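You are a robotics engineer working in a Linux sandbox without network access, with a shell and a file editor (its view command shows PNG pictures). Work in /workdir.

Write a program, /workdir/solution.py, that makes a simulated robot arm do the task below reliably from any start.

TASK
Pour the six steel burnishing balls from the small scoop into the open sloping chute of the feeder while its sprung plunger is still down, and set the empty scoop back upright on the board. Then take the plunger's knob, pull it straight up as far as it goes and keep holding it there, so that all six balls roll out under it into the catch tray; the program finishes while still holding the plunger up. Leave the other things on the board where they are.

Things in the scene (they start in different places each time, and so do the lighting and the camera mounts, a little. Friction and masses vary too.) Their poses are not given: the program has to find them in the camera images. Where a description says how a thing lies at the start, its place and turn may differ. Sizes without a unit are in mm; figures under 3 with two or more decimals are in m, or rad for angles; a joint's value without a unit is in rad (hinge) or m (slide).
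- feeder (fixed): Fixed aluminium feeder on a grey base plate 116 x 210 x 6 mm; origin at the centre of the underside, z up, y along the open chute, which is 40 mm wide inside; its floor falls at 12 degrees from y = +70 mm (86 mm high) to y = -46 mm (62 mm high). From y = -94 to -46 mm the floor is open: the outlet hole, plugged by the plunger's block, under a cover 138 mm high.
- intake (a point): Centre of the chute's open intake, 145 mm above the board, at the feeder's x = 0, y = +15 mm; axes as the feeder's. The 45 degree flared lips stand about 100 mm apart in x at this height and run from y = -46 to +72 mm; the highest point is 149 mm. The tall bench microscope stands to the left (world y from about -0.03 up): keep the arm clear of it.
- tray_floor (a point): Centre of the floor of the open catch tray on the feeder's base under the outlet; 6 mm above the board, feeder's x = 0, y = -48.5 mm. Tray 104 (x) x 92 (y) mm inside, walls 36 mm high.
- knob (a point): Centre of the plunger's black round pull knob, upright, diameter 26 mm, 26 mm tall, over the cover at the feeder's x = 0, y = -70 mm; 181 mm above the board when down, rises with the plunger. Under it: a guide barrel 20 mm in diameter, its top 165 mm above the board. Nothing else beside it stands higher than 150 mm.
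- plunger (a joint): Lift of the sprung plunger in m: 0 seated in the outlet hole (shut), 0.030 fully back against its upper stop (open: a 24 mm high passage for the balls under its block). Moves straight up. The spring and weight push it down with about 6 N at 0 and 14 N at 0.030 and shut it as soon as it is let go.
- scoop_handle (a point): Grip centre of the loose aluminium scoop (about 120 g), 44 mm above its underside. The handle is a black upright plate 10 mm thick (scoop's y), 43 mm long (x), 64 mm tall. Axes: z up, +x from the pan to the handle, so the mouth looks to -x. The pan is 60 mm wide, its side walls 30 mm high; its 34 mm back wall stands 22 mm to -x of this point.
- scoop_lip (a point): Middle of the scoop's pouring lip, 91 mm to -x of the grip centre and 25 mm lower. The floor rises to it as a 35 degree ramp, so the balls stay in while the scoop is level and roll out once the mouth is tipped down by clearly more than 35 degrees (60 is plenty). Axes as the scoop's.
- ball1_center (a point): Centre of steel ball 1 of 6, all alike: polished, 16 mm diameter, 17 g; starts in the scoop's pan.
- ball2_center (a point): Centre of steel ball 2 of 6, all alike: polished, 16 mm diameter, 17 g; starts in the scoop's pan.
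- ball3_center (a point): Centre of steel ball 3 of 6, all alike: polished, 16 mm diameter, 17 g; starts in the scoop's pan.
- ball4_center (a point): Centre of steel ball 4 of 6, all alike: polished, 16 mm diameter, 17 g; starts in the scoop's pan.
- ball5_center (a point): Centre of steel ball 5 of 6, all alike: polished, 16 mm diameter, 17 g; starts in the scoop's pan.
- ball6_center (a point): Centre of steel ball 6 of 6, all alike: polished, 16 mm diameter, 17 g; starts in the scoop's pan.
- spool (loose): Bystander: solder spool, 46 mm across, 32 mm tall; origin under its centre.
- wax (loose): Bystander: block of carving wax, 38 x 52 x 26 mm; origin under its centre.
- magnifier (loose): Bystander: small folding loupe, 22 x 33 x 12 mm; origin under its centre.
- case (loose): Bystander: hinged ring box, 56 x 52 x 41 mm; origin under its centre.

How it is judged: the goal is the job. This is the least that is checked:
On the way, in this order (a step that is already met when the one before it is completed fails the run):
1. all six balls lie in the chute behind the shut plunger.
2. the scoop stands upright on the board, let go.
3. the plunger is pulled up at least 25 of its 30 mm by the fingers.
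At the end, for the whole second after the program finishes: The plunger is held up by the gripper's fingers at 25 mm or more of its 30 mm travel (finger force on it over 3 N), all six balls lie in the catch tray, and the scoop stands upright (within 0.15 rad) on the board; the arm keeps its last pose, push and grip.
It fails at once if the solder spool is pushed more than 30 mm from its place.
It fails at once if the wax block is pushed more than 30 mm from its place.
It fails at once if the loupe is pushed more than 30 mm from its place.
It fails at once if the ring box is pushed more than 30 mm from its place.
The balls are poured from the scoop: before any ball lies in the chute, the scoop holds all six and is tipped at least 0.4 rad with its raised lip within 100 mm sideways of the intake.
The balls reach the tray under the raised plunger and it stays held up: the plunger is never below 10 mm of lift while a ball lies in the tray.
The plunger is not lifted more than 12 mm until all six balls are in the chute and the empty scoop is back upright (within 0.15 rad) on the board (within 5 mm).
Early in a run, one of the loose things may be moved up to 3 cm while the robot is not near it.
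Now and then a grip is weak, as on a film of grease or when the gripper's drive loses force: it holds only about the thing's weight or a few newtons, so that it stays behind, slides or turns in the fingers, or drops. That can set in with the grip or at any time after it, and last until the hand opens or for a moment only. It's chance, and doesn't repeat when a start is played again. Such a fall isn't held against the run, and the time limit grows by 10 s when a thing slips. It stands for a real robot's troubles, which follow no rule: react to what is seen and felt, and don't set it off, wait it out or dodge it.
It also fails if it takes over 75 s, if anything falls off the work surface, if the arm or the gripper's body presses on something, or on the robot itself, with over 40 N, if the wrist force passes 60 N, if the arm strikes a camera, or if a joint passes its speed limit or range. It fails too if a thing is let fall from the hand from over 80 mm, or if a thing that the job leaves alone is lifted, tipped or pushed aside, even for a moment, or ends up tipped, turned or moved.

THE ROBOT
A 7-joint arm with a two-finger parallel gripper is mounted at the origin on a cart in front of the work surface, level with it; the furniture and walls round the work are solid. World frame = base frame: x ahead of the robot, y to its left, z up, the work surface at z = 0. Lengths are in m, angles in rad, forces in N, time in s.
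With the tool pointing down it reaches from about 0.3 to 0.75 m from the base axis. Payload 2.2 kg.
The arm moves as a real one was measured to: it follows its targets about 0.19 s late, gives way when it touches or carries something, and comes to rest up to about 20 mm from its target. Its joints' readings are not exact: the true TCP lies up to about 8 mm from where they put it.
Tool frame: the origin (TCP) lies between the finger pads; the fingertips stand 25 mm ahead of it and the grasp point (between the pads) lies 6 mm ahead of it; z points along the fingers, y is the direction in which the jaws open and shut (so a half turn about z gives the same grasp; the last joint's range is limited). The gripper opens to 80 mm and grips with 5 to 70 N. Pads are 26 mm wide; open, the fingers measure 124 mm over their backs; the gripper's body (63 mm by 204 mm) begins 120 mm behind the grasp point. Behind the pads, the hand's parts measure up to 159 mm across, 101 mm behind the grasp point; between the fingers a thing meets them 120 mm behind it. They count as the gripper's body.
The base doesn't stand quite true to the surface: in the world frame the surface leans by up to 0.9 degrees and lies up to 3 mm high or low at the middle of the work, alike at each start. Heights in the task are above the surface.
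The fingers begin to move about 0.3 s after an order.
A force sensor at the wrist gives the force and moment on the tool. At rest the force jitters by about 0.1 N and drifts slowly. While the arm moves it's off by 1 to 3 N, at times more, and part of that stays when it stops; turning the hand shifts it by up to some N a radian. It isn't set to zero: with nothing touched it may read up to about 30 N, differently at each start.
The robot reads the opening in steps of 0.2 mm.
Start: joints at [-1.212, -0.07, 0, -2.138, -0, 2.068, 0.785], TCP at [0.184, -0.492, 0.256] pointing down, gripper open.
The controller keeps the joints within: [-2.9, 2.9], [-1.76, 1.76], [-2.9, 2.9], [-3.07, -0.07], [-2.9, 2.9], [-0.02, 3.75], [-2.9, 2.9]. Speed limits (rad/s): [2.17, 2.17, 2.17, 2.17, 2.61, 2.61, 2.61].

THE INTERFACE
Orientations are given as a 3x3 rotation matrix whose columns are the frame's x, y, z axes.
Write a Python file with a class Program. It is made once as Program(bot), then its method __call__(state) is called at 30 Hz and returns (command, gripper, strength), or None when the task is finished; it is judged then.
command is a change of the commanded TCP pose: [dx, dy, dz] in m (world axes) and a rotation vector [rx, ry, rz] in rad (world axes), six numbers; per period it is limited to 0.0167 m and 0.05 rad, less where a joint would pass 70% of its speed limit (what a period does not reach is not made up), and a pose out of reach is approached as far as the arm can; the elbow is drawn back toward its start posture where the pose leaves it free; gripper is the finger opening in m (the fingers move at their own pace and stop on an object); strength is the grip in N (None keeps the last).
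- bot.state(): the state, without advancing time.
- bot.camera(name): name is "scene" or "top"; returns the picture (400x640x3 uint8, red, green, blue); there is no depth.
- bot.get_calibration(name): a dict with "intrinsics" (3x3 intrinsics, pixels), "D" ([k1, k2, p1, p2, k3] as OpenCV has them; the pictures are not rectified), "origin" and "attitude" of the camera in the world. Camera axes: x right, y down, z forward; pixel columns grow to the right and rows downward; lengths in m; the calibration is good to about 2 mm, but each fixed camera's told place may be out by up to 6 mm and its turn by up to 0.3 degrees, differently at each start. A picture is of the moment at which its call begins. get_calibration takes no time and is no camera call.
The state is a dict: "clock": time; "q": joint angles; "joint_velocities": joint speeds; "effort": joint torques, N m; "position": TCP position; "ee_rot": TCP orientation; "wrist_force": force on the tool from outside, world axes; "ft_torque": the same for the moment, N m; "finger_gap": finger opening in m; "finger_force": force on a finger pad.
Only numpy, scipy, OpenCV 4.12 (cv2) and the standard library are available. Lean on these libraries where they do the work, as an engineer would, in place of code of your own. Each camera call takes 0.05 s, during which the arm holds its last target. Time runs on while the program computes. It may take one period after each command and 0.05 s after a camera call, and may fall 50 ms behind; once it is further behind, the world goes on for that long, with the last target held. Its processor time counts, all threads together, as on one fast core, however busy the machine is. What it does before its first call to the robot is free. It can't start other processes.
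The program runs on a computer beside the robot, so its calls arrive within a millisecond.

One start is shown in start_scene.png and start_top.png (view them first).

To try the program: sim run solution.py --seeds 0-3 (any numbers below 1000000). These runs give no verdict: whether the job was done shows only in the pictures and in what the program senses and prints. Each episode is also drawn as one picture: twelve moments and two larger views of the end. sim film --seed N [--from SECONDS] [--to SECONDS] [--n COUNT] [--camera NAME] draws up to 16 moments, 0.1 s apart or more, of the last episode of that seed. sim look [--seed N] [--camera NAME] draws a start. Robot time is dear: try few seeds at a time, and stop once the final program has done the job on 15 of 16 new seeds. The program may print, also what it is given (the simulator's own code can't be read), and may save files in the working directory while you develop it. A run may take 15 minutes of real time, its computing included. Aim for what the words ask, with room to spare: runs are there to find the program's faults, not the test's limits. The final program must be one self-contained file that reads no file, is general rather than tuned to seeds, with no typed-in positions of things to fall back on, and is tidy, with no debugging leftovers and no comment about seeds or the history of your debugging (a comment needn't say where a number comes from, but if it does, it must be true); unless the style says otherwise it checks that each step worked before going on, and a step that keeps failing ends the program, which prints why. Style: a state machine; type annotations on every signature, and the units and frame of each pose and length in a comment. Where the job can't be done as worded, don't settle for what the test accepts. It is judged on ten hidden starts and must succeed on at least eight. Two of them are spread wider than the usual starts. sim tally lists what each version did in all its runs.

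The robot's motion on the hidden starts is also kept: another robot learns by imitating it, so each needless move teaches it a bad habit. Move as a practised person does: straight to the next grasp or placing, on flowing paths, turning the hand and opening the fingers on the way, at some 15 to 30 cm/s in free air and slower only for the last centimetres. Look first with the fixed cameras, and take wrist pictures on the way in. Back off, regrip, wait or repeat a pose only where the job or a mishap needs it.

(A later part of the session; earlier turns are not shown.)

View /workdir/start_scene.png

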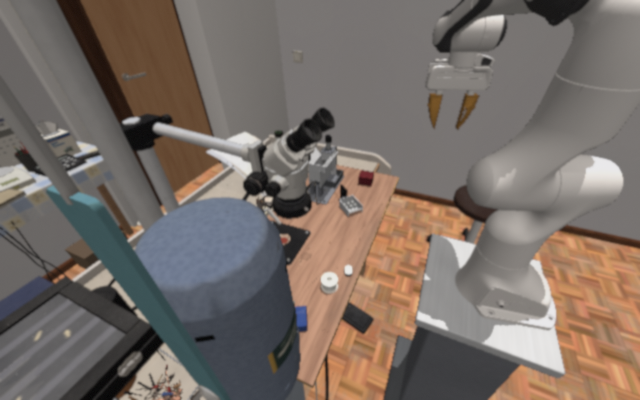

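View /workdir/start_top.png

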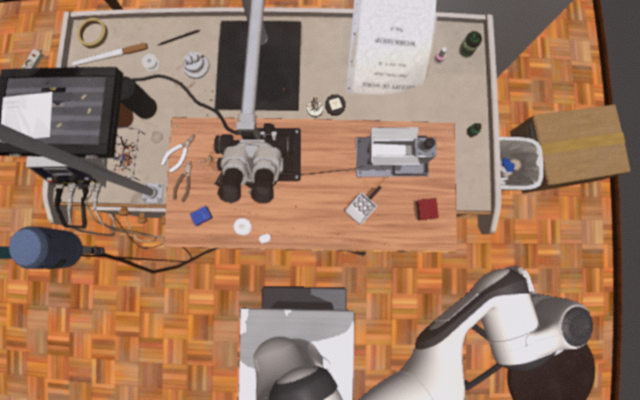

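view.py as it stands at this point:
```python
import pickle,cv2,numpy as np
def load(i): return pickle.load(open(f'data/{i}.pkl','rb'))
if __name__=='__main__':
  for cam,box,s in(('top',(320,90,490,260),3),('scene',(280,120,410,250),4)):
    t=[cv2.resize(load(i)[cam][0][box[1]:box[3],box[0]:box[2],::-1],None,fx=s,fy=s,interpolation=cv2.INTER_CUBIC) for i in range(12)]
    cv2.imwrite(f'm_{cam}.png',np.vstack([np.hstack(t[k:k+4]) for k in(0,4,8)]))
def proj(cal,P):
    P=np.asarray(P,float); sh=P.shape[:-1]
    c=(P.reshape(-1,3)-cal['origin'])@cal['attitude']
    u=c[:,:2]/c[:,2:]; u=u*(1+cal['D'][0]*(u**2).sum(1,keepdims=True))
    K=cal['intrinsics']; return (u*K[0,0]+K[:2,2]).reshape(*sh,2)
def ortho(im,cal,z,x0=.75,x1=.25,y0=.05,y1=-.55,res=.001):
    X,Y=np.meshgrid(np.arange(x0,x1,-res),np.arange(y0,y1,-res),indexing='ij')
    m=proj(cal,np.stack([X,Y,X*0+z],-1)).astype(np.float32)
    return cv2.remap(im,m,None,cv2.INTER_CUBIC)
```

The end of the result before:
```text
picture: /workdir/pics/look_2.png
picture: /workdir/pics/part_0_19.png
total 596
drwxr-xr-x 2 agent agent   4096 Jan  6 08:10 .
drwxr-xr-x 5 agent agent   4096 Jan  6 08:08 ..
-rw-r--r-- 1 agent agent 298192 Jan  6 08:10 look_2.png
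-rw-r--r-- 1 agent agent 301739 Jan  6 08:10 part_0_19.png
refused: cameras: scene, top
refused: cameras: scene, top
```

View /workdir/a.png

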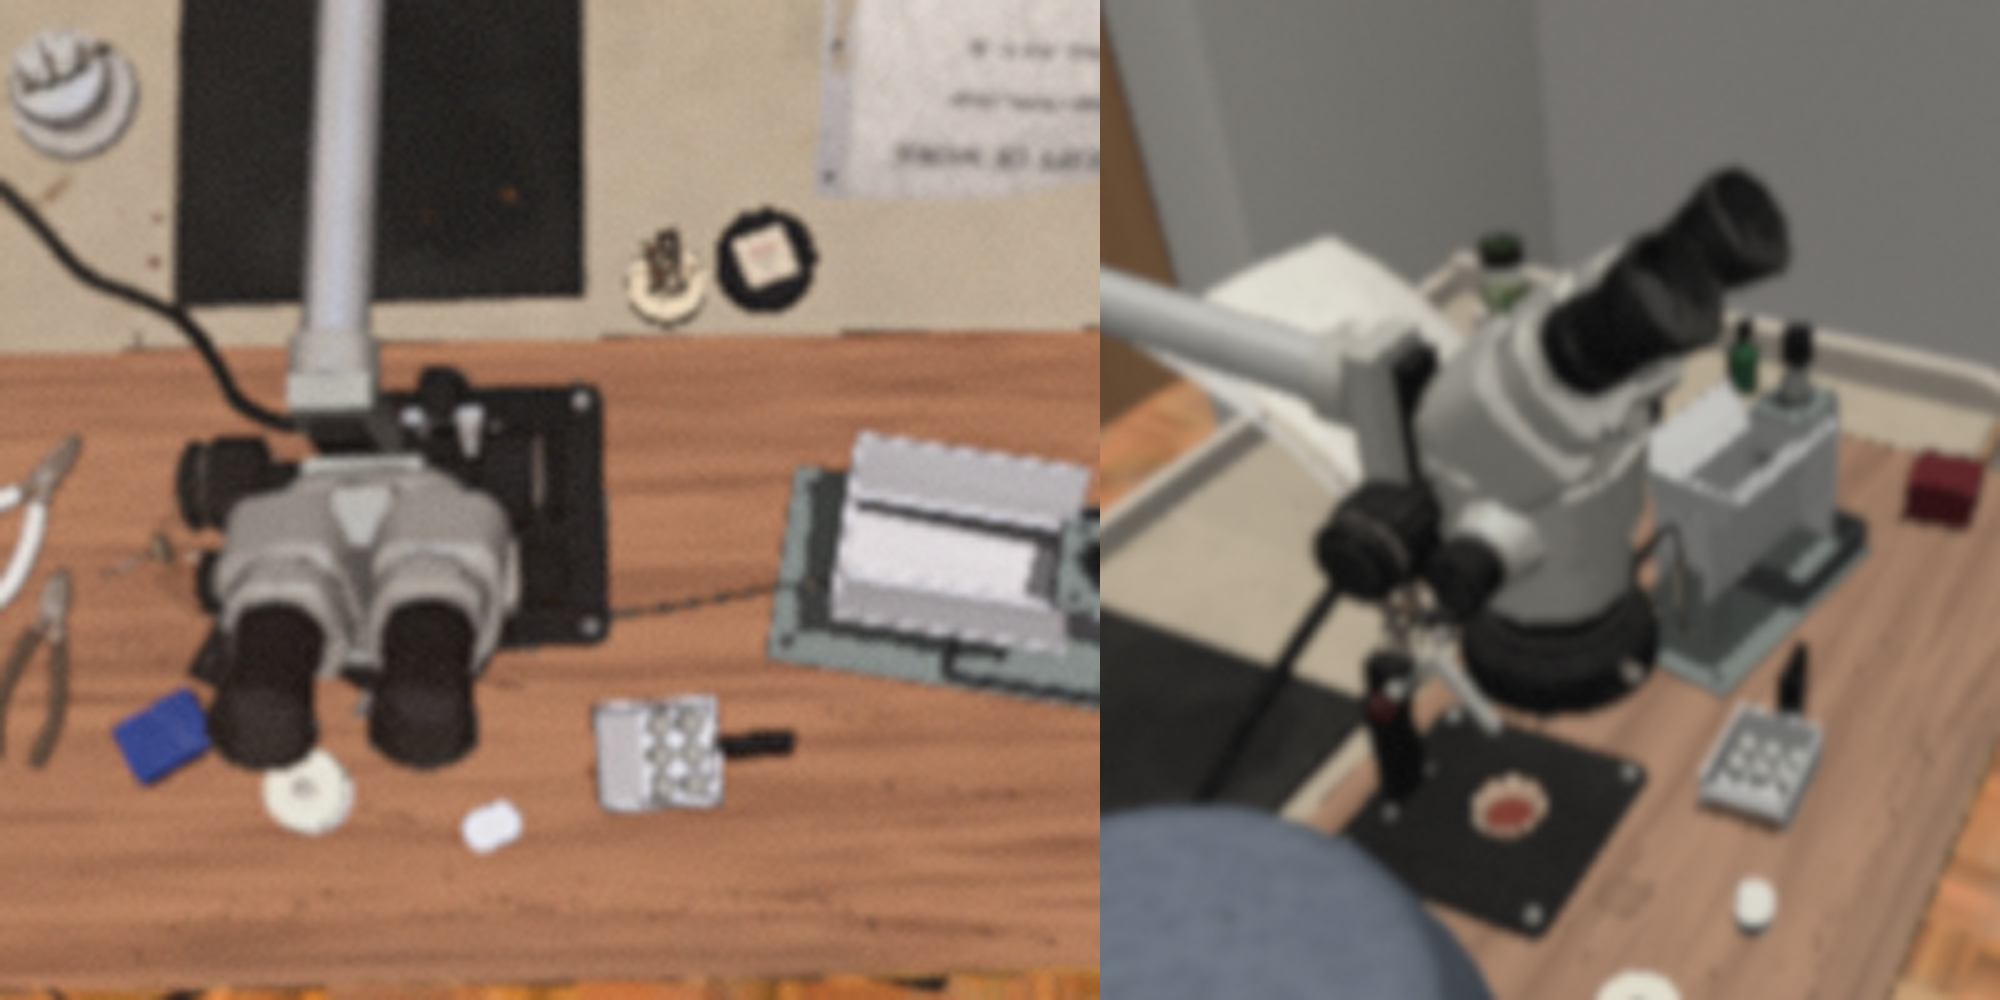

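```bash
cd /workdir; cat >> view.py <<'E'
def ray(cal,uv):
    n=cv2.undistortPoints(np.array([[uv]],float),cal['intrinsics'],cal['D'])[0,0]
    r=cal['attitude']@np.r_[n,1]; return r/np.linalg.norm(r)
def tri(d,a,b):
    A=0;B=0
    for c,u in((d['top'][1],a),(d['scene'][1],b)):
        r=ray(c,u);M=np.eye(3)-np.outer(r,r);A=A+M;B=B+M@c['origin']
    p=np.linalg.solve(A,B); return p.round(3),(proj(d['top'][1],p)-a).round(1)
E
python3 -c "
from view import *
d=load(19)
T=lambda x,y:(180+x/5,60+y/5);S=lambda x,y:(200+(x-1100)/5,80+y/5)
print(tri(d,T(422,725),S(1745,222)),tri(d,T(262,725),S(1680,295)),tri(d,T(590,625),S(1630,772)),tri(d,T(335,390),S(1370,340)),tri(d,T(215,480),S(1360,550)))
for z in (0.25,.3,.35):
  r=ray(d['top'][1],T(520,570));o=d['top'][1]['origin'];print(o+r*(z-o[2])/r[2])
t=[]
for i in (0,21,15,4):
  d=load(i)
  a=cv2.resize(d['top'][0][130:210,280:420,::-1],None,fx=7,fy=7,interpolation=cv2.INTER_CUBIC)
  b=cv2.resize(d['scene'][0][150:230,270:370,::-1],None,fx=7,fy=7,interpolation=cv2.INTER_CUBIC)
  t.append(np.hstack([a,b]))
cv2.imwrite('a.png',np.vstack(t))"
```

View /workdir/a.png

View /workdir/pics/part_0_19.png

```text
(array([0.424, 0.061, 0.429]), array([0.4, 1.1])) (array([0.423, 0.127, 0.428]), array([0.9, 2. ])) (array([0.521, 0.014, 0.016]), array([0.5, 1.3])) (array([0.584, 0.109, 0.36 ]), array([-0., -0.])) (array([0.556, 0.175, 0.297]), array([0.4, 0.7]))
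[0.51925841 0.03622465 0.25      ]
[0.51099953 0.032109   0.3       ]
[0.50274064 0.02799335 0.35      ]
```

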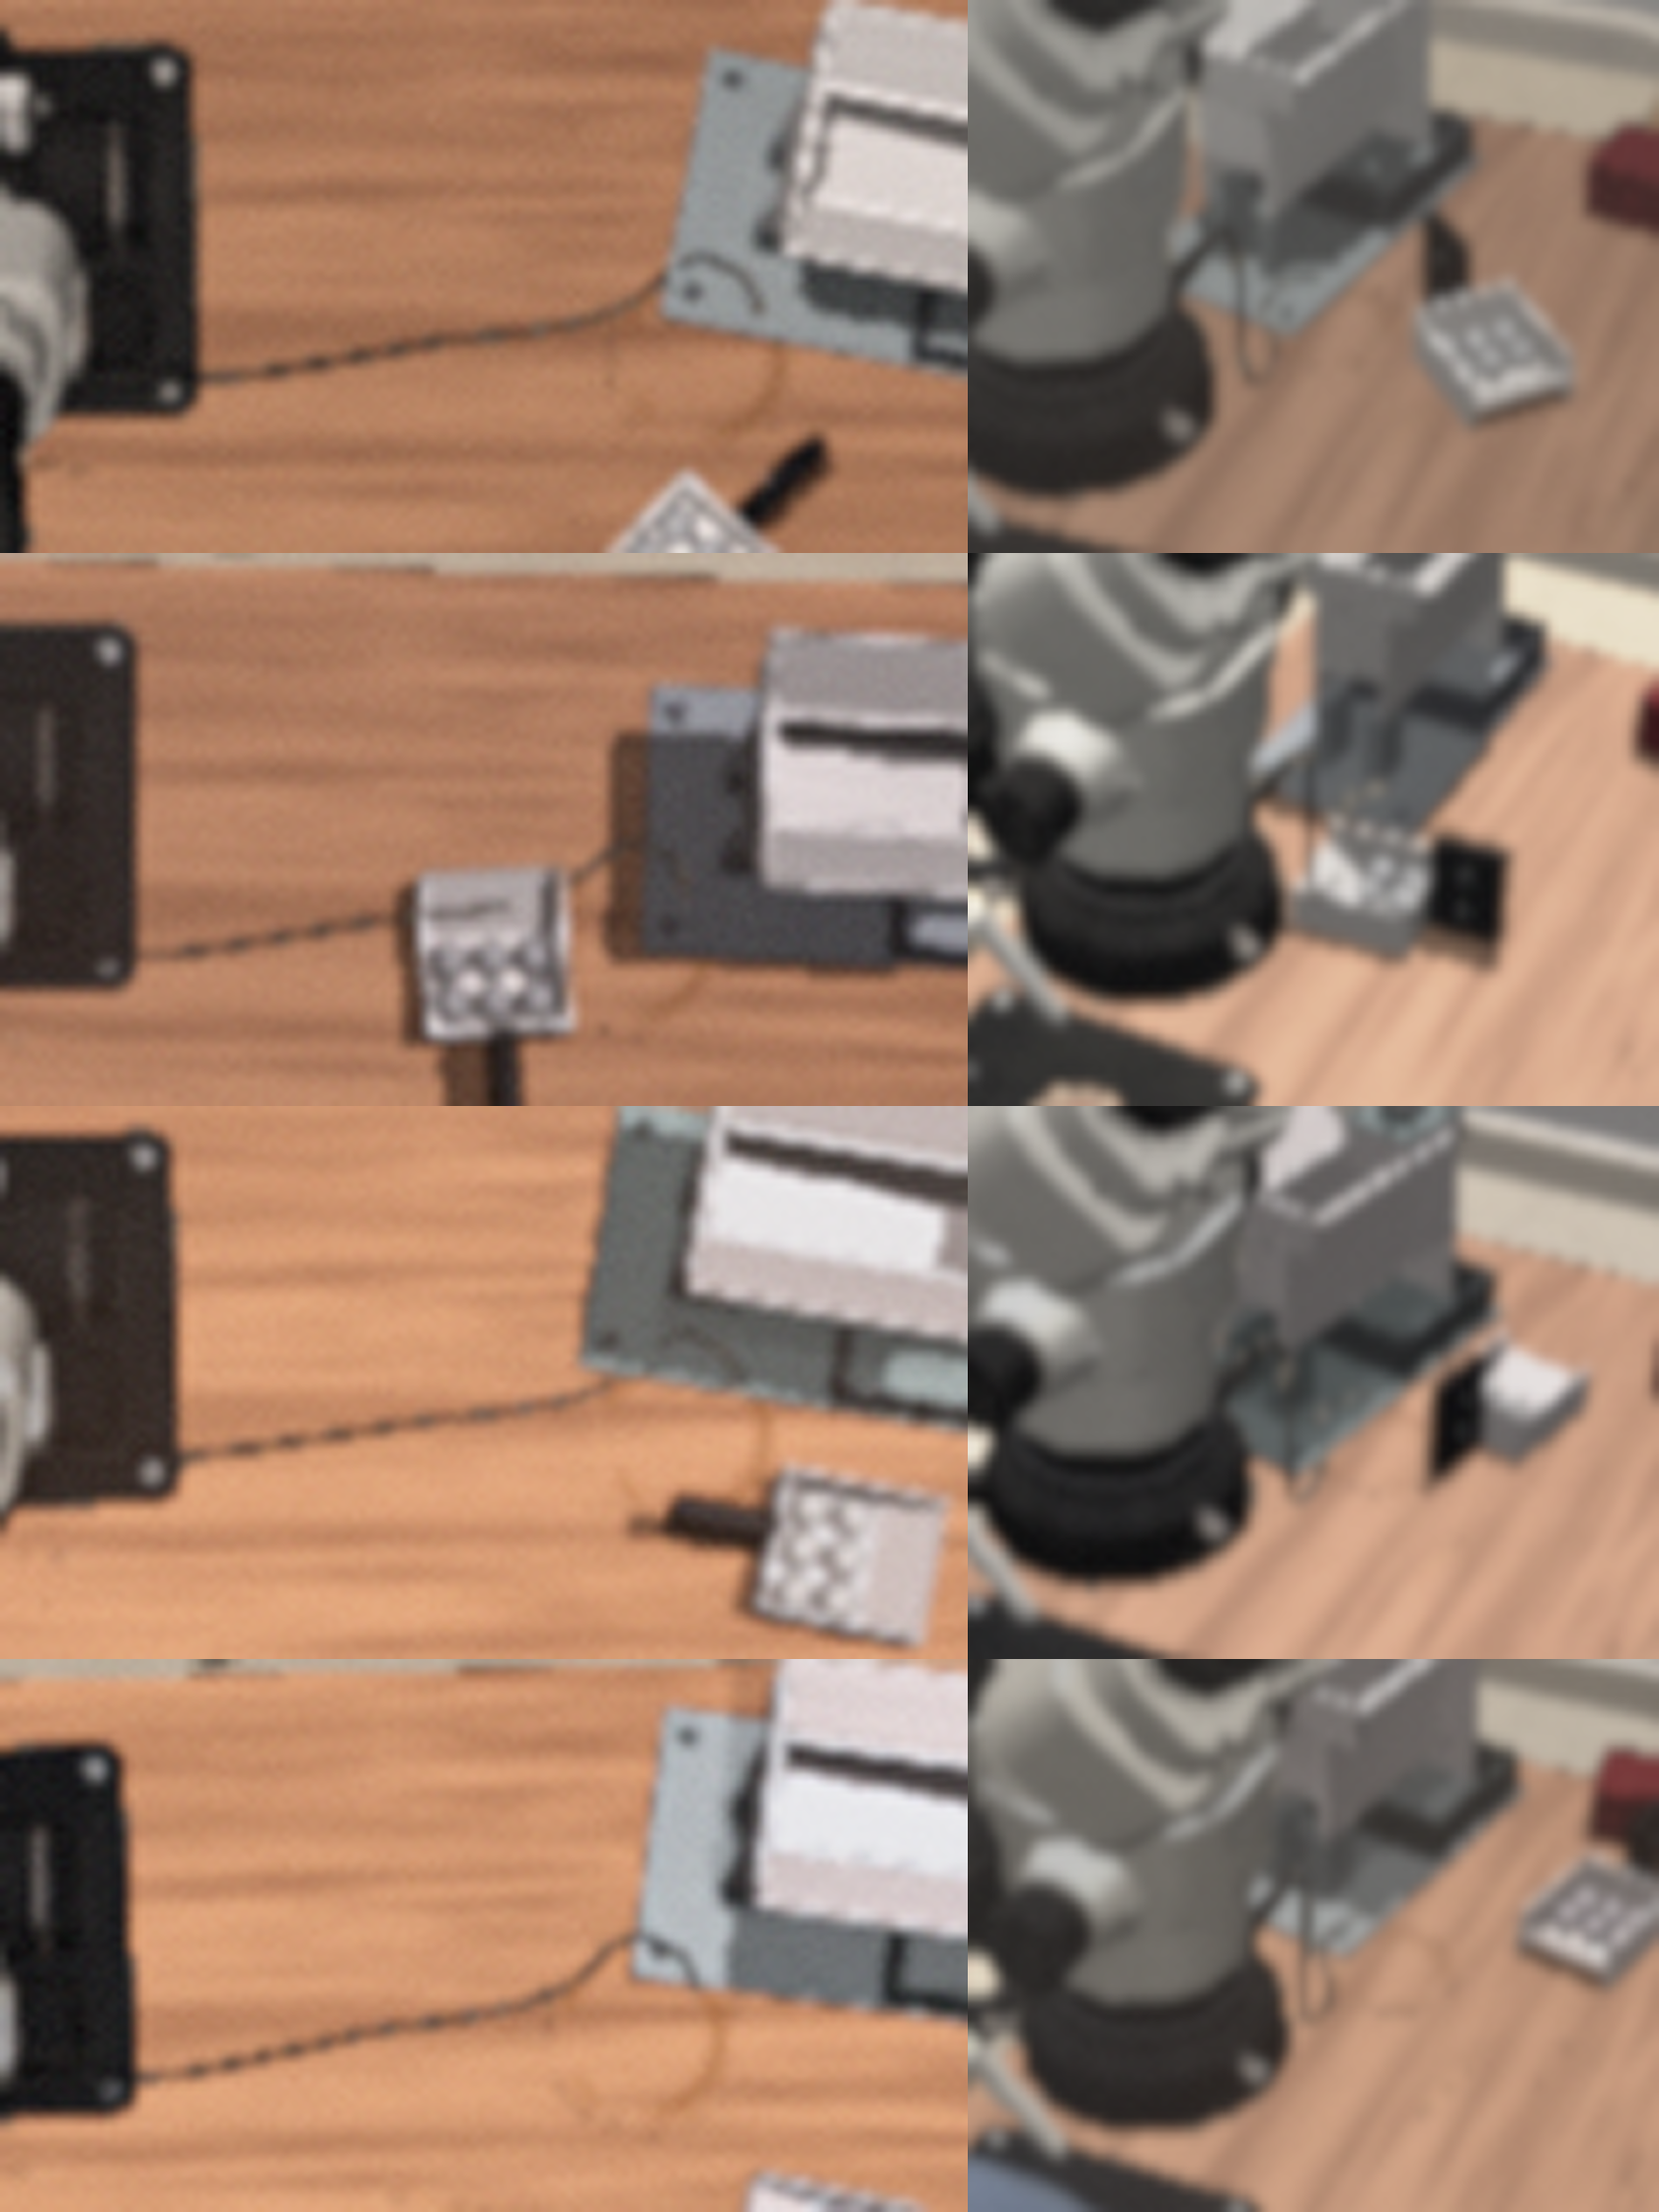

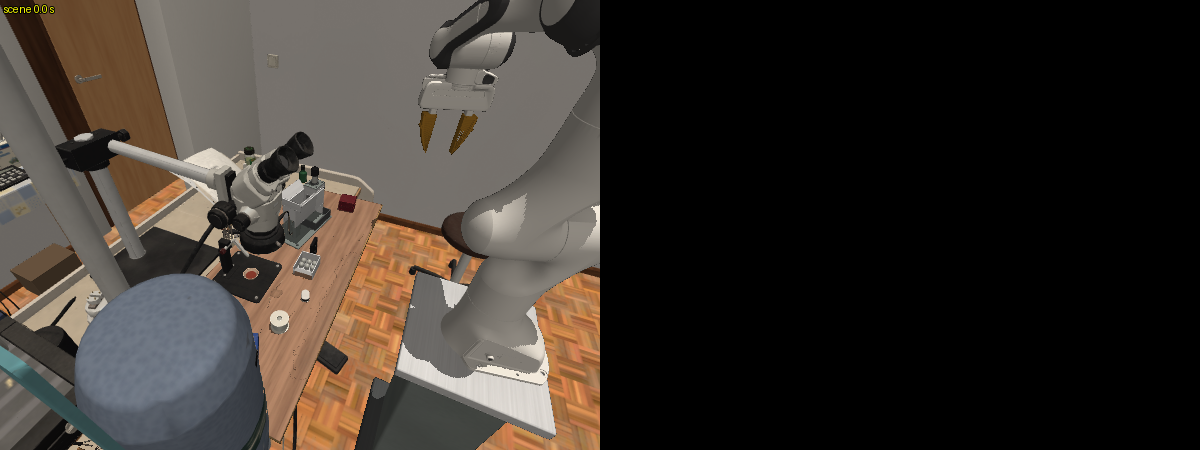

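```bash
cd /workdir; python3 -c "
from view import *
t=[]
for i in (1,6,11,14,15,17,20,21,23):
    o=ortho(*load(i)['top'],0,x0=.72,x1=.3,y0=.1,y1=-.48,res=.0015).astype(np.float32)
    w=np.median(o[30:-20,:-30].reshape(-1,3),0); n=o/w
    tint=np.log((n[...,2]+.05)/(n[...,0]+.05))
    lin=(o[...,0]-o[...,2])/(w[0]-w[2])
    print(w)
    g=lambda a:np.repeat(np.clip(a*255,0,255)[...,None],3,2)
    t.append(np.hstack([o[...,::-1],g(tint*1.2+.2),g(lin),g(n[...,0])]))
cv2.imwrite('m.png',np.vstack(t))
"
```

View /workdir/m.png

```text
[165. 114.  81.]
[171. 121.  94.]
[156. 111.  84.]
[180. 127.  96.]
[207. 151. 113.]
[155. 105.  73.]
[132. 100.  76.]
[172. 123.  95.]
[121.  85.  62.]
[ WARN:0@0.199] global loadsave.cpp:1063 imwrite_ Unsupported depth image for selected encoder is fallbacked to CV_8U.
```

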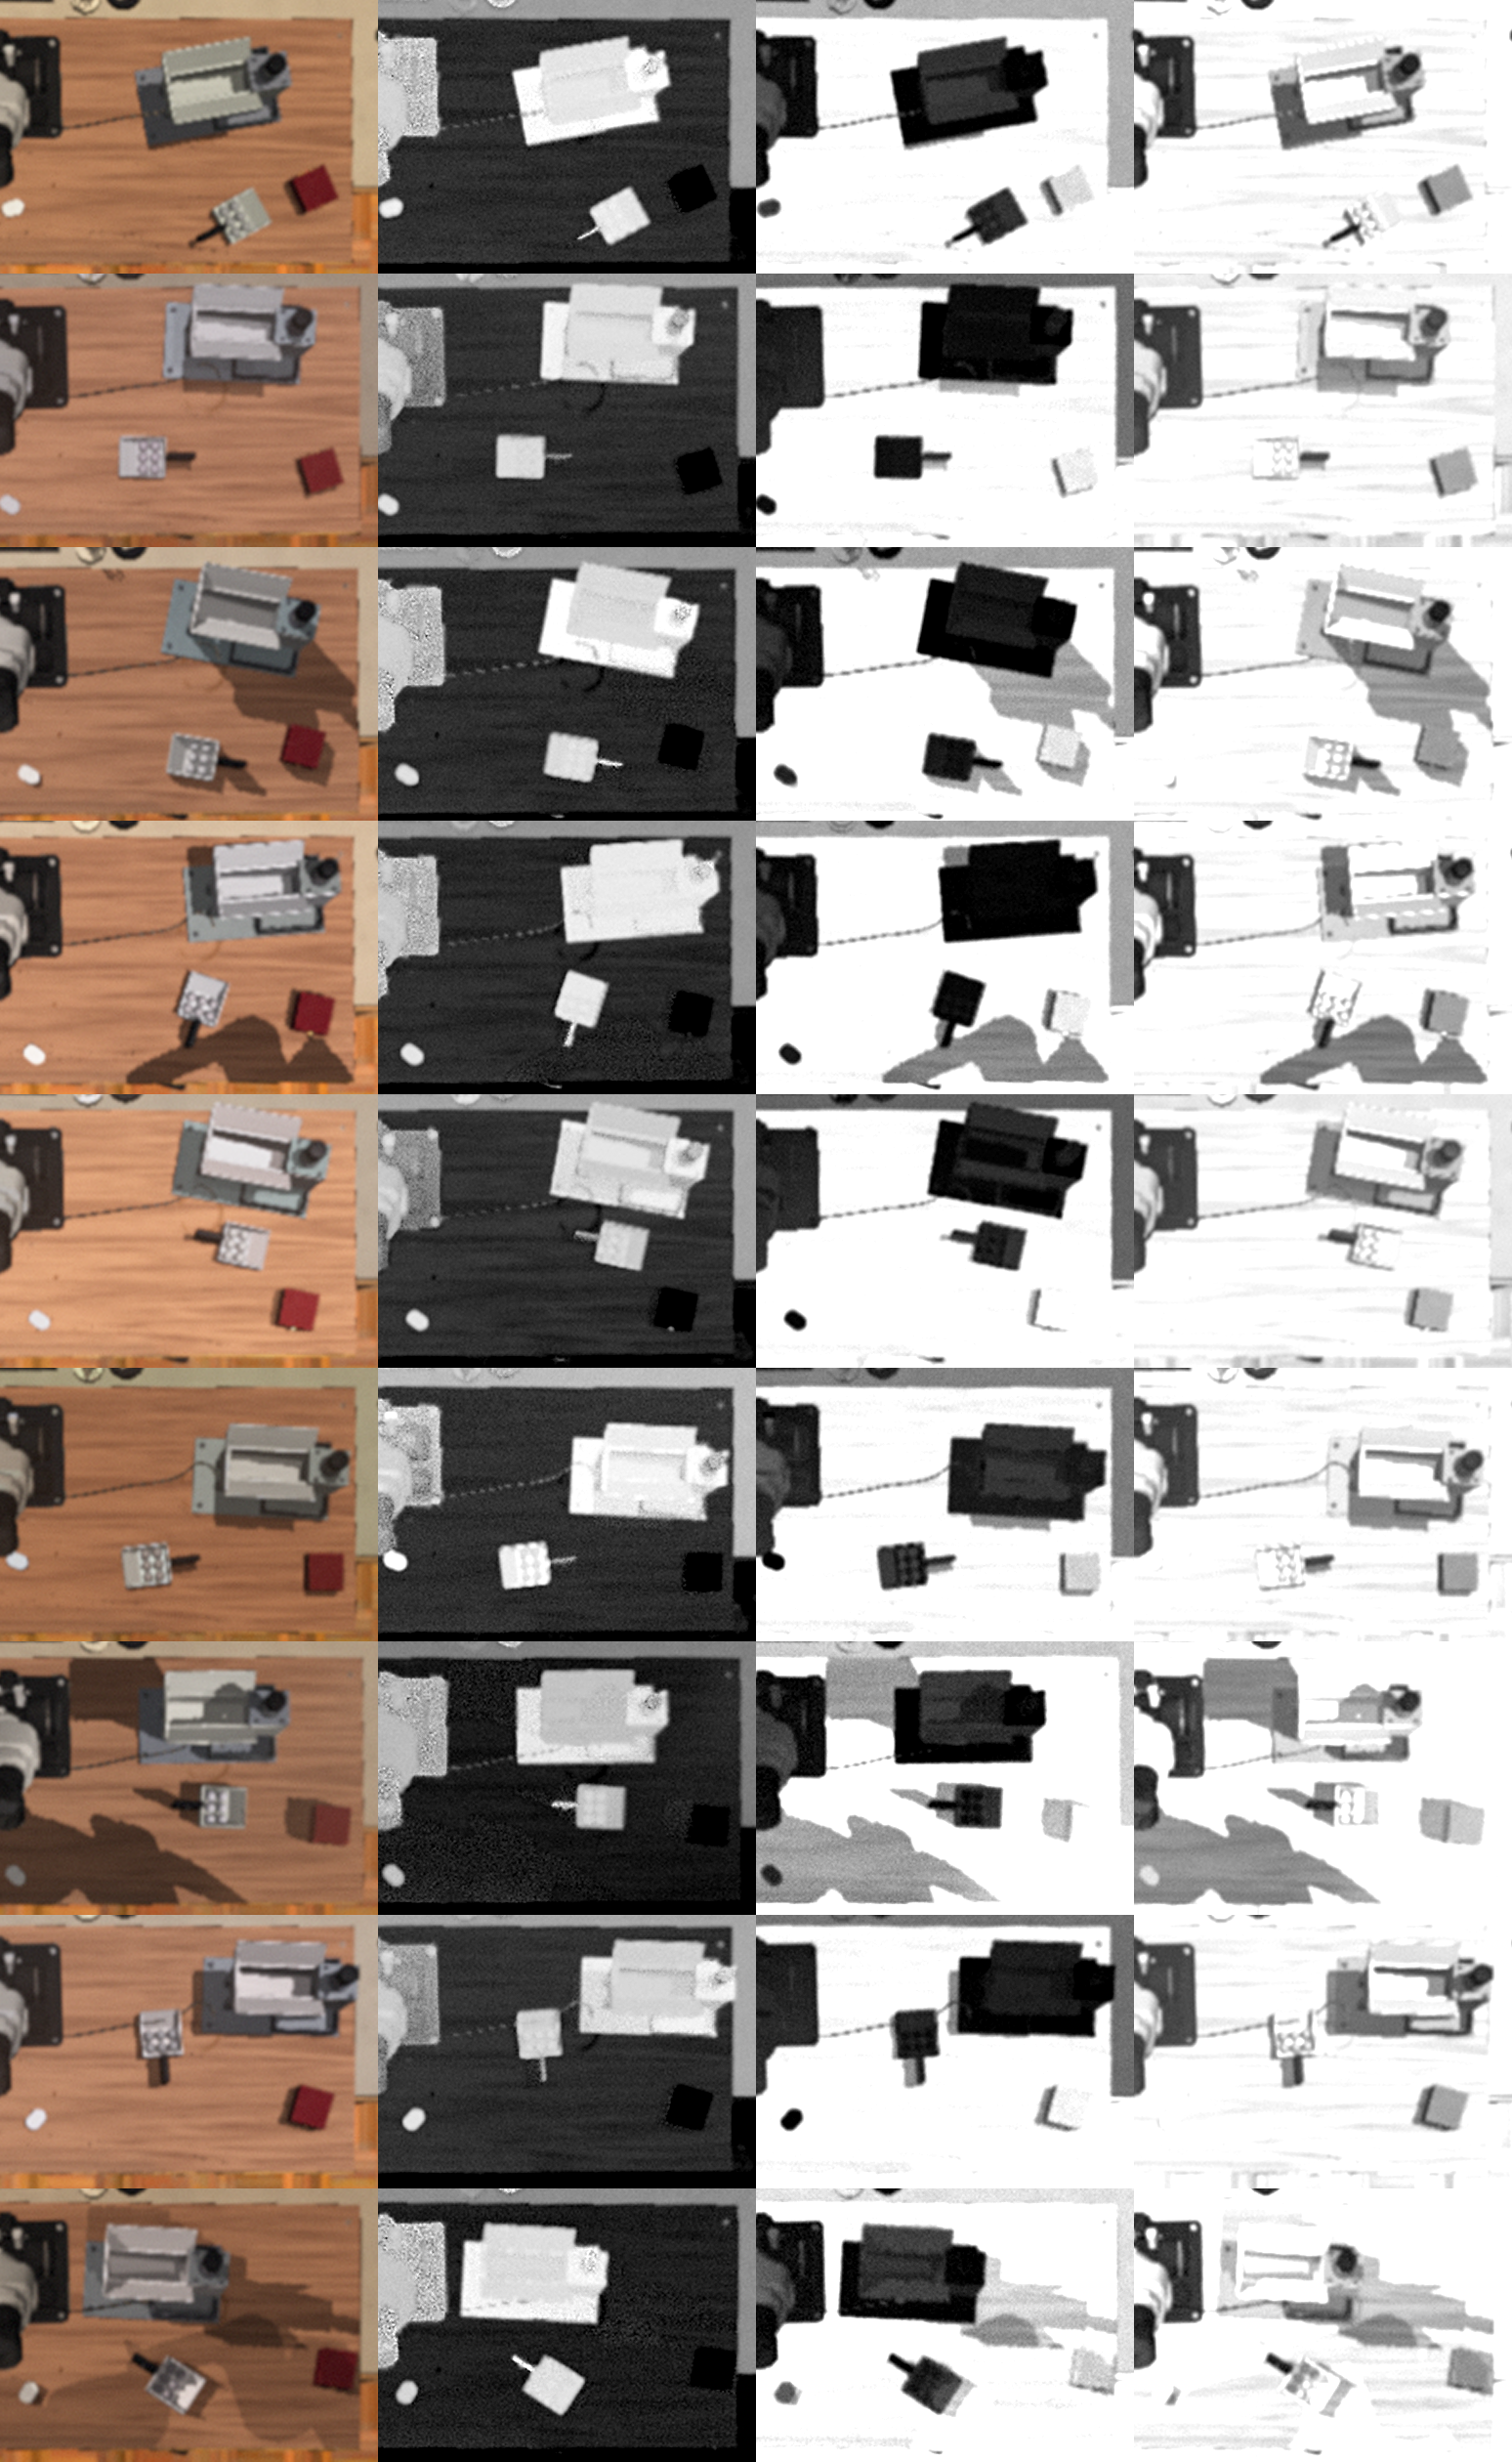

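```bash
cd /workdir; cat > per.py <<'E'
import cv2, numpy as np, itertools
from scipy.optimize import least_squares
from scipy.spatial.transform import Rotation as Rot
def rz(a): return Rot.from_rotvec([0,0,a]).as_matrix()
def box(x,y,z): return np.array(list(itertools.product(x,y,z)),float)/1000
def scoop_parts(p=(-91,-22,32,0,64,0)):
    return [np.vstack([box((p[0],p[1]),(-p[2],p[2]),(p[5],30)),box((p[1]-2,p[1]),(-p[2],p[2]),(34,))]),box((-21.5,21.5),(-5,5),(p[3],p[4]))]
def feeder_parts(p=(52,-46,74,29,-100,105,-105)):
    return [box((-58,58),(p[6],p[5]),(0,6)),np.vstack([box((-p[0],p[0]),(p[1],p[2]),(146,)),box((-22,22),(p[1],p[2]),(116,))]),
      box((-p[3],p[3]),(p[4],-46),(60,138)),box((-54,54),(-96.5,-.5),(6,36))]
class Pic:
    def __init__(s,im,cal):
        s.im=im; s.cal=cal
        f=im.astype(np.float32)
        t=np.log((f[...,2]+5)/(f[...,0]+5))
        g=np.stack(np.meshgrid(np.linspace(.34,.68,25),np.linspace(-.43,0,25),[0.]),-1).reshape(-1,3)
        u=s.proj(g).round().astype(int); s.wood=np.percentile(t[u[:,1],u[:,0]],35)
        s.t=t-s.wood
        s.m=np.clip((s.t-.06)/.42,0,1)
    def proj(s,P):
        cal=s.cal;c=(P-cal['origin'])@cal['attitude']
        u=c[...,:2]/c[...,2:]; u=u*(1+cal['D'][0]*(u**2).sum(-1,keepdims=True))
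        K=cal['intrinsics']; return u*K[0,0]+K[:2,2]
    def dist(s,parts,px):
        d=np.full(len(px),1e3)
        for v in parts:
            u=s.proj(v); h=u[cv2.convexHull(u.astype(np.float32),returnPoints=False)[:,0]]
            e=np.roll(h,-1,0)-h; n=np.c_[e[:,1],-e[:,0]]/np.linalg.norm(e,axis=1)[:,None]
            d=np.minimum(d,(px@n.T-(n*h).sum(1)).max(1))
        return d
    def band(s,parts,w):
        u=s.proj(np.vstack(parts));lo=np.maximum(u.min(0)-w-1,0).astype(int);hi=np.minimum(u.max(0)+w+2,(640,400)).astype(int)
        px=np.mgrid[lo[0]:hi[0],lo[1]:hi[1]].reshape(2,-1).T
        return px[abs(s.dist(parts,px))<w]
    def fit(s,model,x,m=None):
        m=s.m if m is None else m
        for w in(5,3):
            px=s.band(model(x),w); o=m[px[:,1],px[:,0]]
            r=least_squares(lambda x:.5-.5*np.tanh(s.dist(model(x),px)/(w*.35))-o,x,loss='soft_l1',f_scale=.2,x_scale=.01,diff_step=None,max_nfev=12,xtol=1e-4,ftol=1e-3)
            x=r.x
        return x,np.abs(r.fun).mean()
    def search(s,parts,yaws,z,ring,res=.004,m=None):
        X,Y=np.meshgrid(np.arange(.26,.78,res),np.arange(-.52,.12,res),indexing='ij')
        o=cv2.remap(s.m if m is None else m,s.proj(np.stack([X,Y,X*0+z],-1)).astype(np.float32),None,cv2.INTER_LINEAR)
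        n=int(.14/res);best=(-9,)
        for a in yaws:
            k=np.zeros((2*n+1,)*2,np.uint8)
            for v in parts:
                u=(v@rz(a).T)[:,1::-1]/res+n
                cv2.fillConvexPoly(k,cv2.convexHull((u*16).astype(np.int32)),1,shift=4)
            r=cv2.dilate(k,cv2.getStructuringElement(cv2.MORPH_ELLIPSE,(2*ring+1,)*2))-k
            sc=cv2.filter2D(o,-1,(k/k.sum()-r/r.sum()).astype(np.float32))
            i=np.unravel_index(sc.argmax(),sc.shape)
            if sc[i]>best[0]: best=(sc[i],np.array([X[i],Y[i],a]))
        return best
def place(parts,x): 
    R=rz(x[2]); return [v@R.T+[x[0],x[1],0] for v in parts]
def draw(p,parts,img,s,o=(0,0)):
    for v in parts:
        u=((p.proj(v)-o+.5)*s-.5).astype(np.float32); cv2.polylines(img,[cv2.convexHull(u).round().astype(np.int32)],True,(0,255,0),1)
def scoop(p):
    S=scoop_parts(); sc,x=p.search(S,np.arange(36)*np.pi/18,.03,3)
    best=None
    c=x[:2]+rz(x[2])[:2,0]*-.056
    for k in range(4):
        a=x[2]+k*np.pi/2
        r=p.fit(lambda x:place(S,x),np.r_[c+rz(a)[:2,0]*.056,a])
        if k==0: best=r
        else: print('   alt',round(r[1],3),end='')
    return best+(sc,)
def feeder(p):
    F=feeder_parts(); sc,x=p.search(F[:1],np.arange(-.5,.51,.1),.05,3)
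    return p.fit(lambda x:place(F,x),x)+(sc,)
if __name__=='__main__':
    from view import load; import time
    T=[];T2=[]
    for i in range(24):
        d=load(i);t=time.time();p=Pic(*d['top']);s=scoop(p);f=feeder(p)
        print(i,s[0].round(3),round(s[1],3),round(s[2],2),f[0].round(3),round(f[1],3),round(f[2],2),round(time.time()-t,2))
        for parts,L,w,k in((place(scoop_parts(),s[0]),T,26,6),(place(feeder_parts(),f[0]),T2,52,3)):
            u=p.proj(np.vstack(parts));c=((u.min(0)+u.max(0))/2).astype(int)-w
            im=cv2.resize(p.im[c[1]:c[1]+2*w,c[0]:c[0]+2*w,::-1],None,fx=k,fy=k,interpolation=cv2.INTER_CUBIC);draw(p,parts,im,k,c);L.append(im)
    for n,L in(('a',T),('m',T2)):cv2.imwrite(n+'.png',np.vstack([np.hstack(L[k:k+6]) for k in range(0,24,6)]))
E
python3 per.py
```

View /workdir/a.png

View /workdir/m.png

```text
   alt 0.267   alt 0.155   alt 0.2740 [ 0.486 -0.238  5.515] 0.102 0.81 [ 0.596 -0.306 -0.202] 0.108 0.66 0.16
   alt 0.258   alt 0.164   alt 0.2511 [ 0.362 -0.218  2.068] 0.111 0.83 [ 0.572 -0.218  0.184] 0.107 0.66 0.16
   alt 0.267   alt 0.209   alt 0.2742 [ 0.512 -0.13   0.674] 0.134 0.87 [ 0.604 -0.26  -0.169] 0.121 0.67 0.16
   alt 0.272   alt 0.2   alt 0.2633 [ 0.36  -0.249  2.715] 0.122 0.84 [ 0.595 -0.3    0.034] 0.101 0.65 0.15
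   alt 0.286   alt 0.198   alt 0.284 [ 0.422 -0.332  4.482] 0.133 0.84 [ 0.597 -0.318 -0.174] 0.204 0.64 0.14
   alt 0.346   alt 0.194   alt 0.285 [ 0.404 -0.198  4.526] 0.141 0.81 [ 0.533 -0.211  0.17 ] 0.101 0.65 0.14
   alt 0.262   alt 0.185   alt 0.2566 [ 0.436 -0.173  4.69 ] 0.152 0.83 [ 0.614 -0.256 -0.052] 0.171 0.65 0.15
   alt 0.274   alt 0.216   alt 0.2757 [ 0.453 -0.206  0.228] 0.135 0.85 [ 0.591 -0.311 -0.107] 0.145 0.66 0.17
   alt 0.294   alt 0.207   alt 0.2868 [ 0.4   -0.284  4.205] 0.141 0.85 [ 0.576 -0.202  0.113] 0.101 0.65 0.15
   alt 0.26   alt 0.163   alt 0.2559 [ 0.415 -0.154  2.776] 0.1 0.83 [ 0.625 -0.234  0.099] 0.21 0.64 0.16
   alt 0.264   alt 0.2   alt 0.27610 [ 0.43  -0.257  0.83 ] 0.145 0.8 [ 0.594 -0.187 -0.143] 0.097 0.7 0.16
   alt 0.278   alt 0.181   alt 0.27111 [ 0.388 -0.249  4.548] 0.119 0.85 [ 0.596 -0.258 -0.194] 0.142 0.68 0.15
   alt 0.28   alt 0.196   alt 0.28912 [ 0.479 -0.296  5.944] 0.132 0.86 [ 0.553 -0.136 -0.134] 0.087 0.72 0.14
   alt 0.267   alt 0.193   alt 0.27213 [ 0.502 -0.064  0.875] 0.132 0.84 [ 0.625 -0.258 -0.101] 0.168 0.65 0.14
   alt 0.258   alt 0.185   alt 0.24914 [ 0.391 -0.192  2.828] 0.097 0.83 [ 0.599 -0.288  0.077] 0.116 0.66 0.16
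   alt 0.272   alt 0.218   alt 0.31315 [ 0.497 -0.216  1.371] 0.165 0.79 [ 0.606 -0.275 -0.185] 0.167 0.67 0.14
   alt 0.26   alt 0.253   alt 0.27316 [ 0.514 -0.335  1.47 ] 0.145 0.85 [ 0.593 -0.184 -0.059] 0.095 0.7 0.16
   alt 0.256   alt 0.175   alt 0.2517 [ 0.423 -0.179  4.832] 0.129 0.81 [ 0.55  -0.299 -0.056] 0.111 0.64 0.16
   alt 0.244   alt 0.162   alt 0.24718 [ 0.44  -0.123  2.378] 0.111 0.81 [ 0.612 -0.311 -0.173] 0.204 0.62 0.14
   alt 0.251   alt 0.193   alt 0.25119 [ 0.454 -0.078  4.757] 0.137 0.86 [ 0.546 -0.196 -0.174] 0.089 0.72 0.15
   alt 0.241   alt 0.179   alt 0.320 [ 0.467 -0.182  1.536] 0.093 0.83 [ 0.591 -0.217  0.012] 0.09 0.65 0.14
   alt 0.262   alt 0.175   alt 0.24821 [ 0.479 -0.149  3.214] 0.124 0.79 [ 0.595 -0.315 -0.025] 0.148 0.65 0.16
   alt 0.265   alt 0.206   alt 0.26922 [ 0.423 -0.195  0.678] 0.123 0.85 [ 0.597 -0.153  0.056] 0.091 0.68 0.15
   alt 0.257   alt 0.203   alt 0.26423 [ 0.447 -0.121  1.004] 0.12 0.82 [ 0.576 -0.133 -0.055] 0.088 0.71 0.16
```

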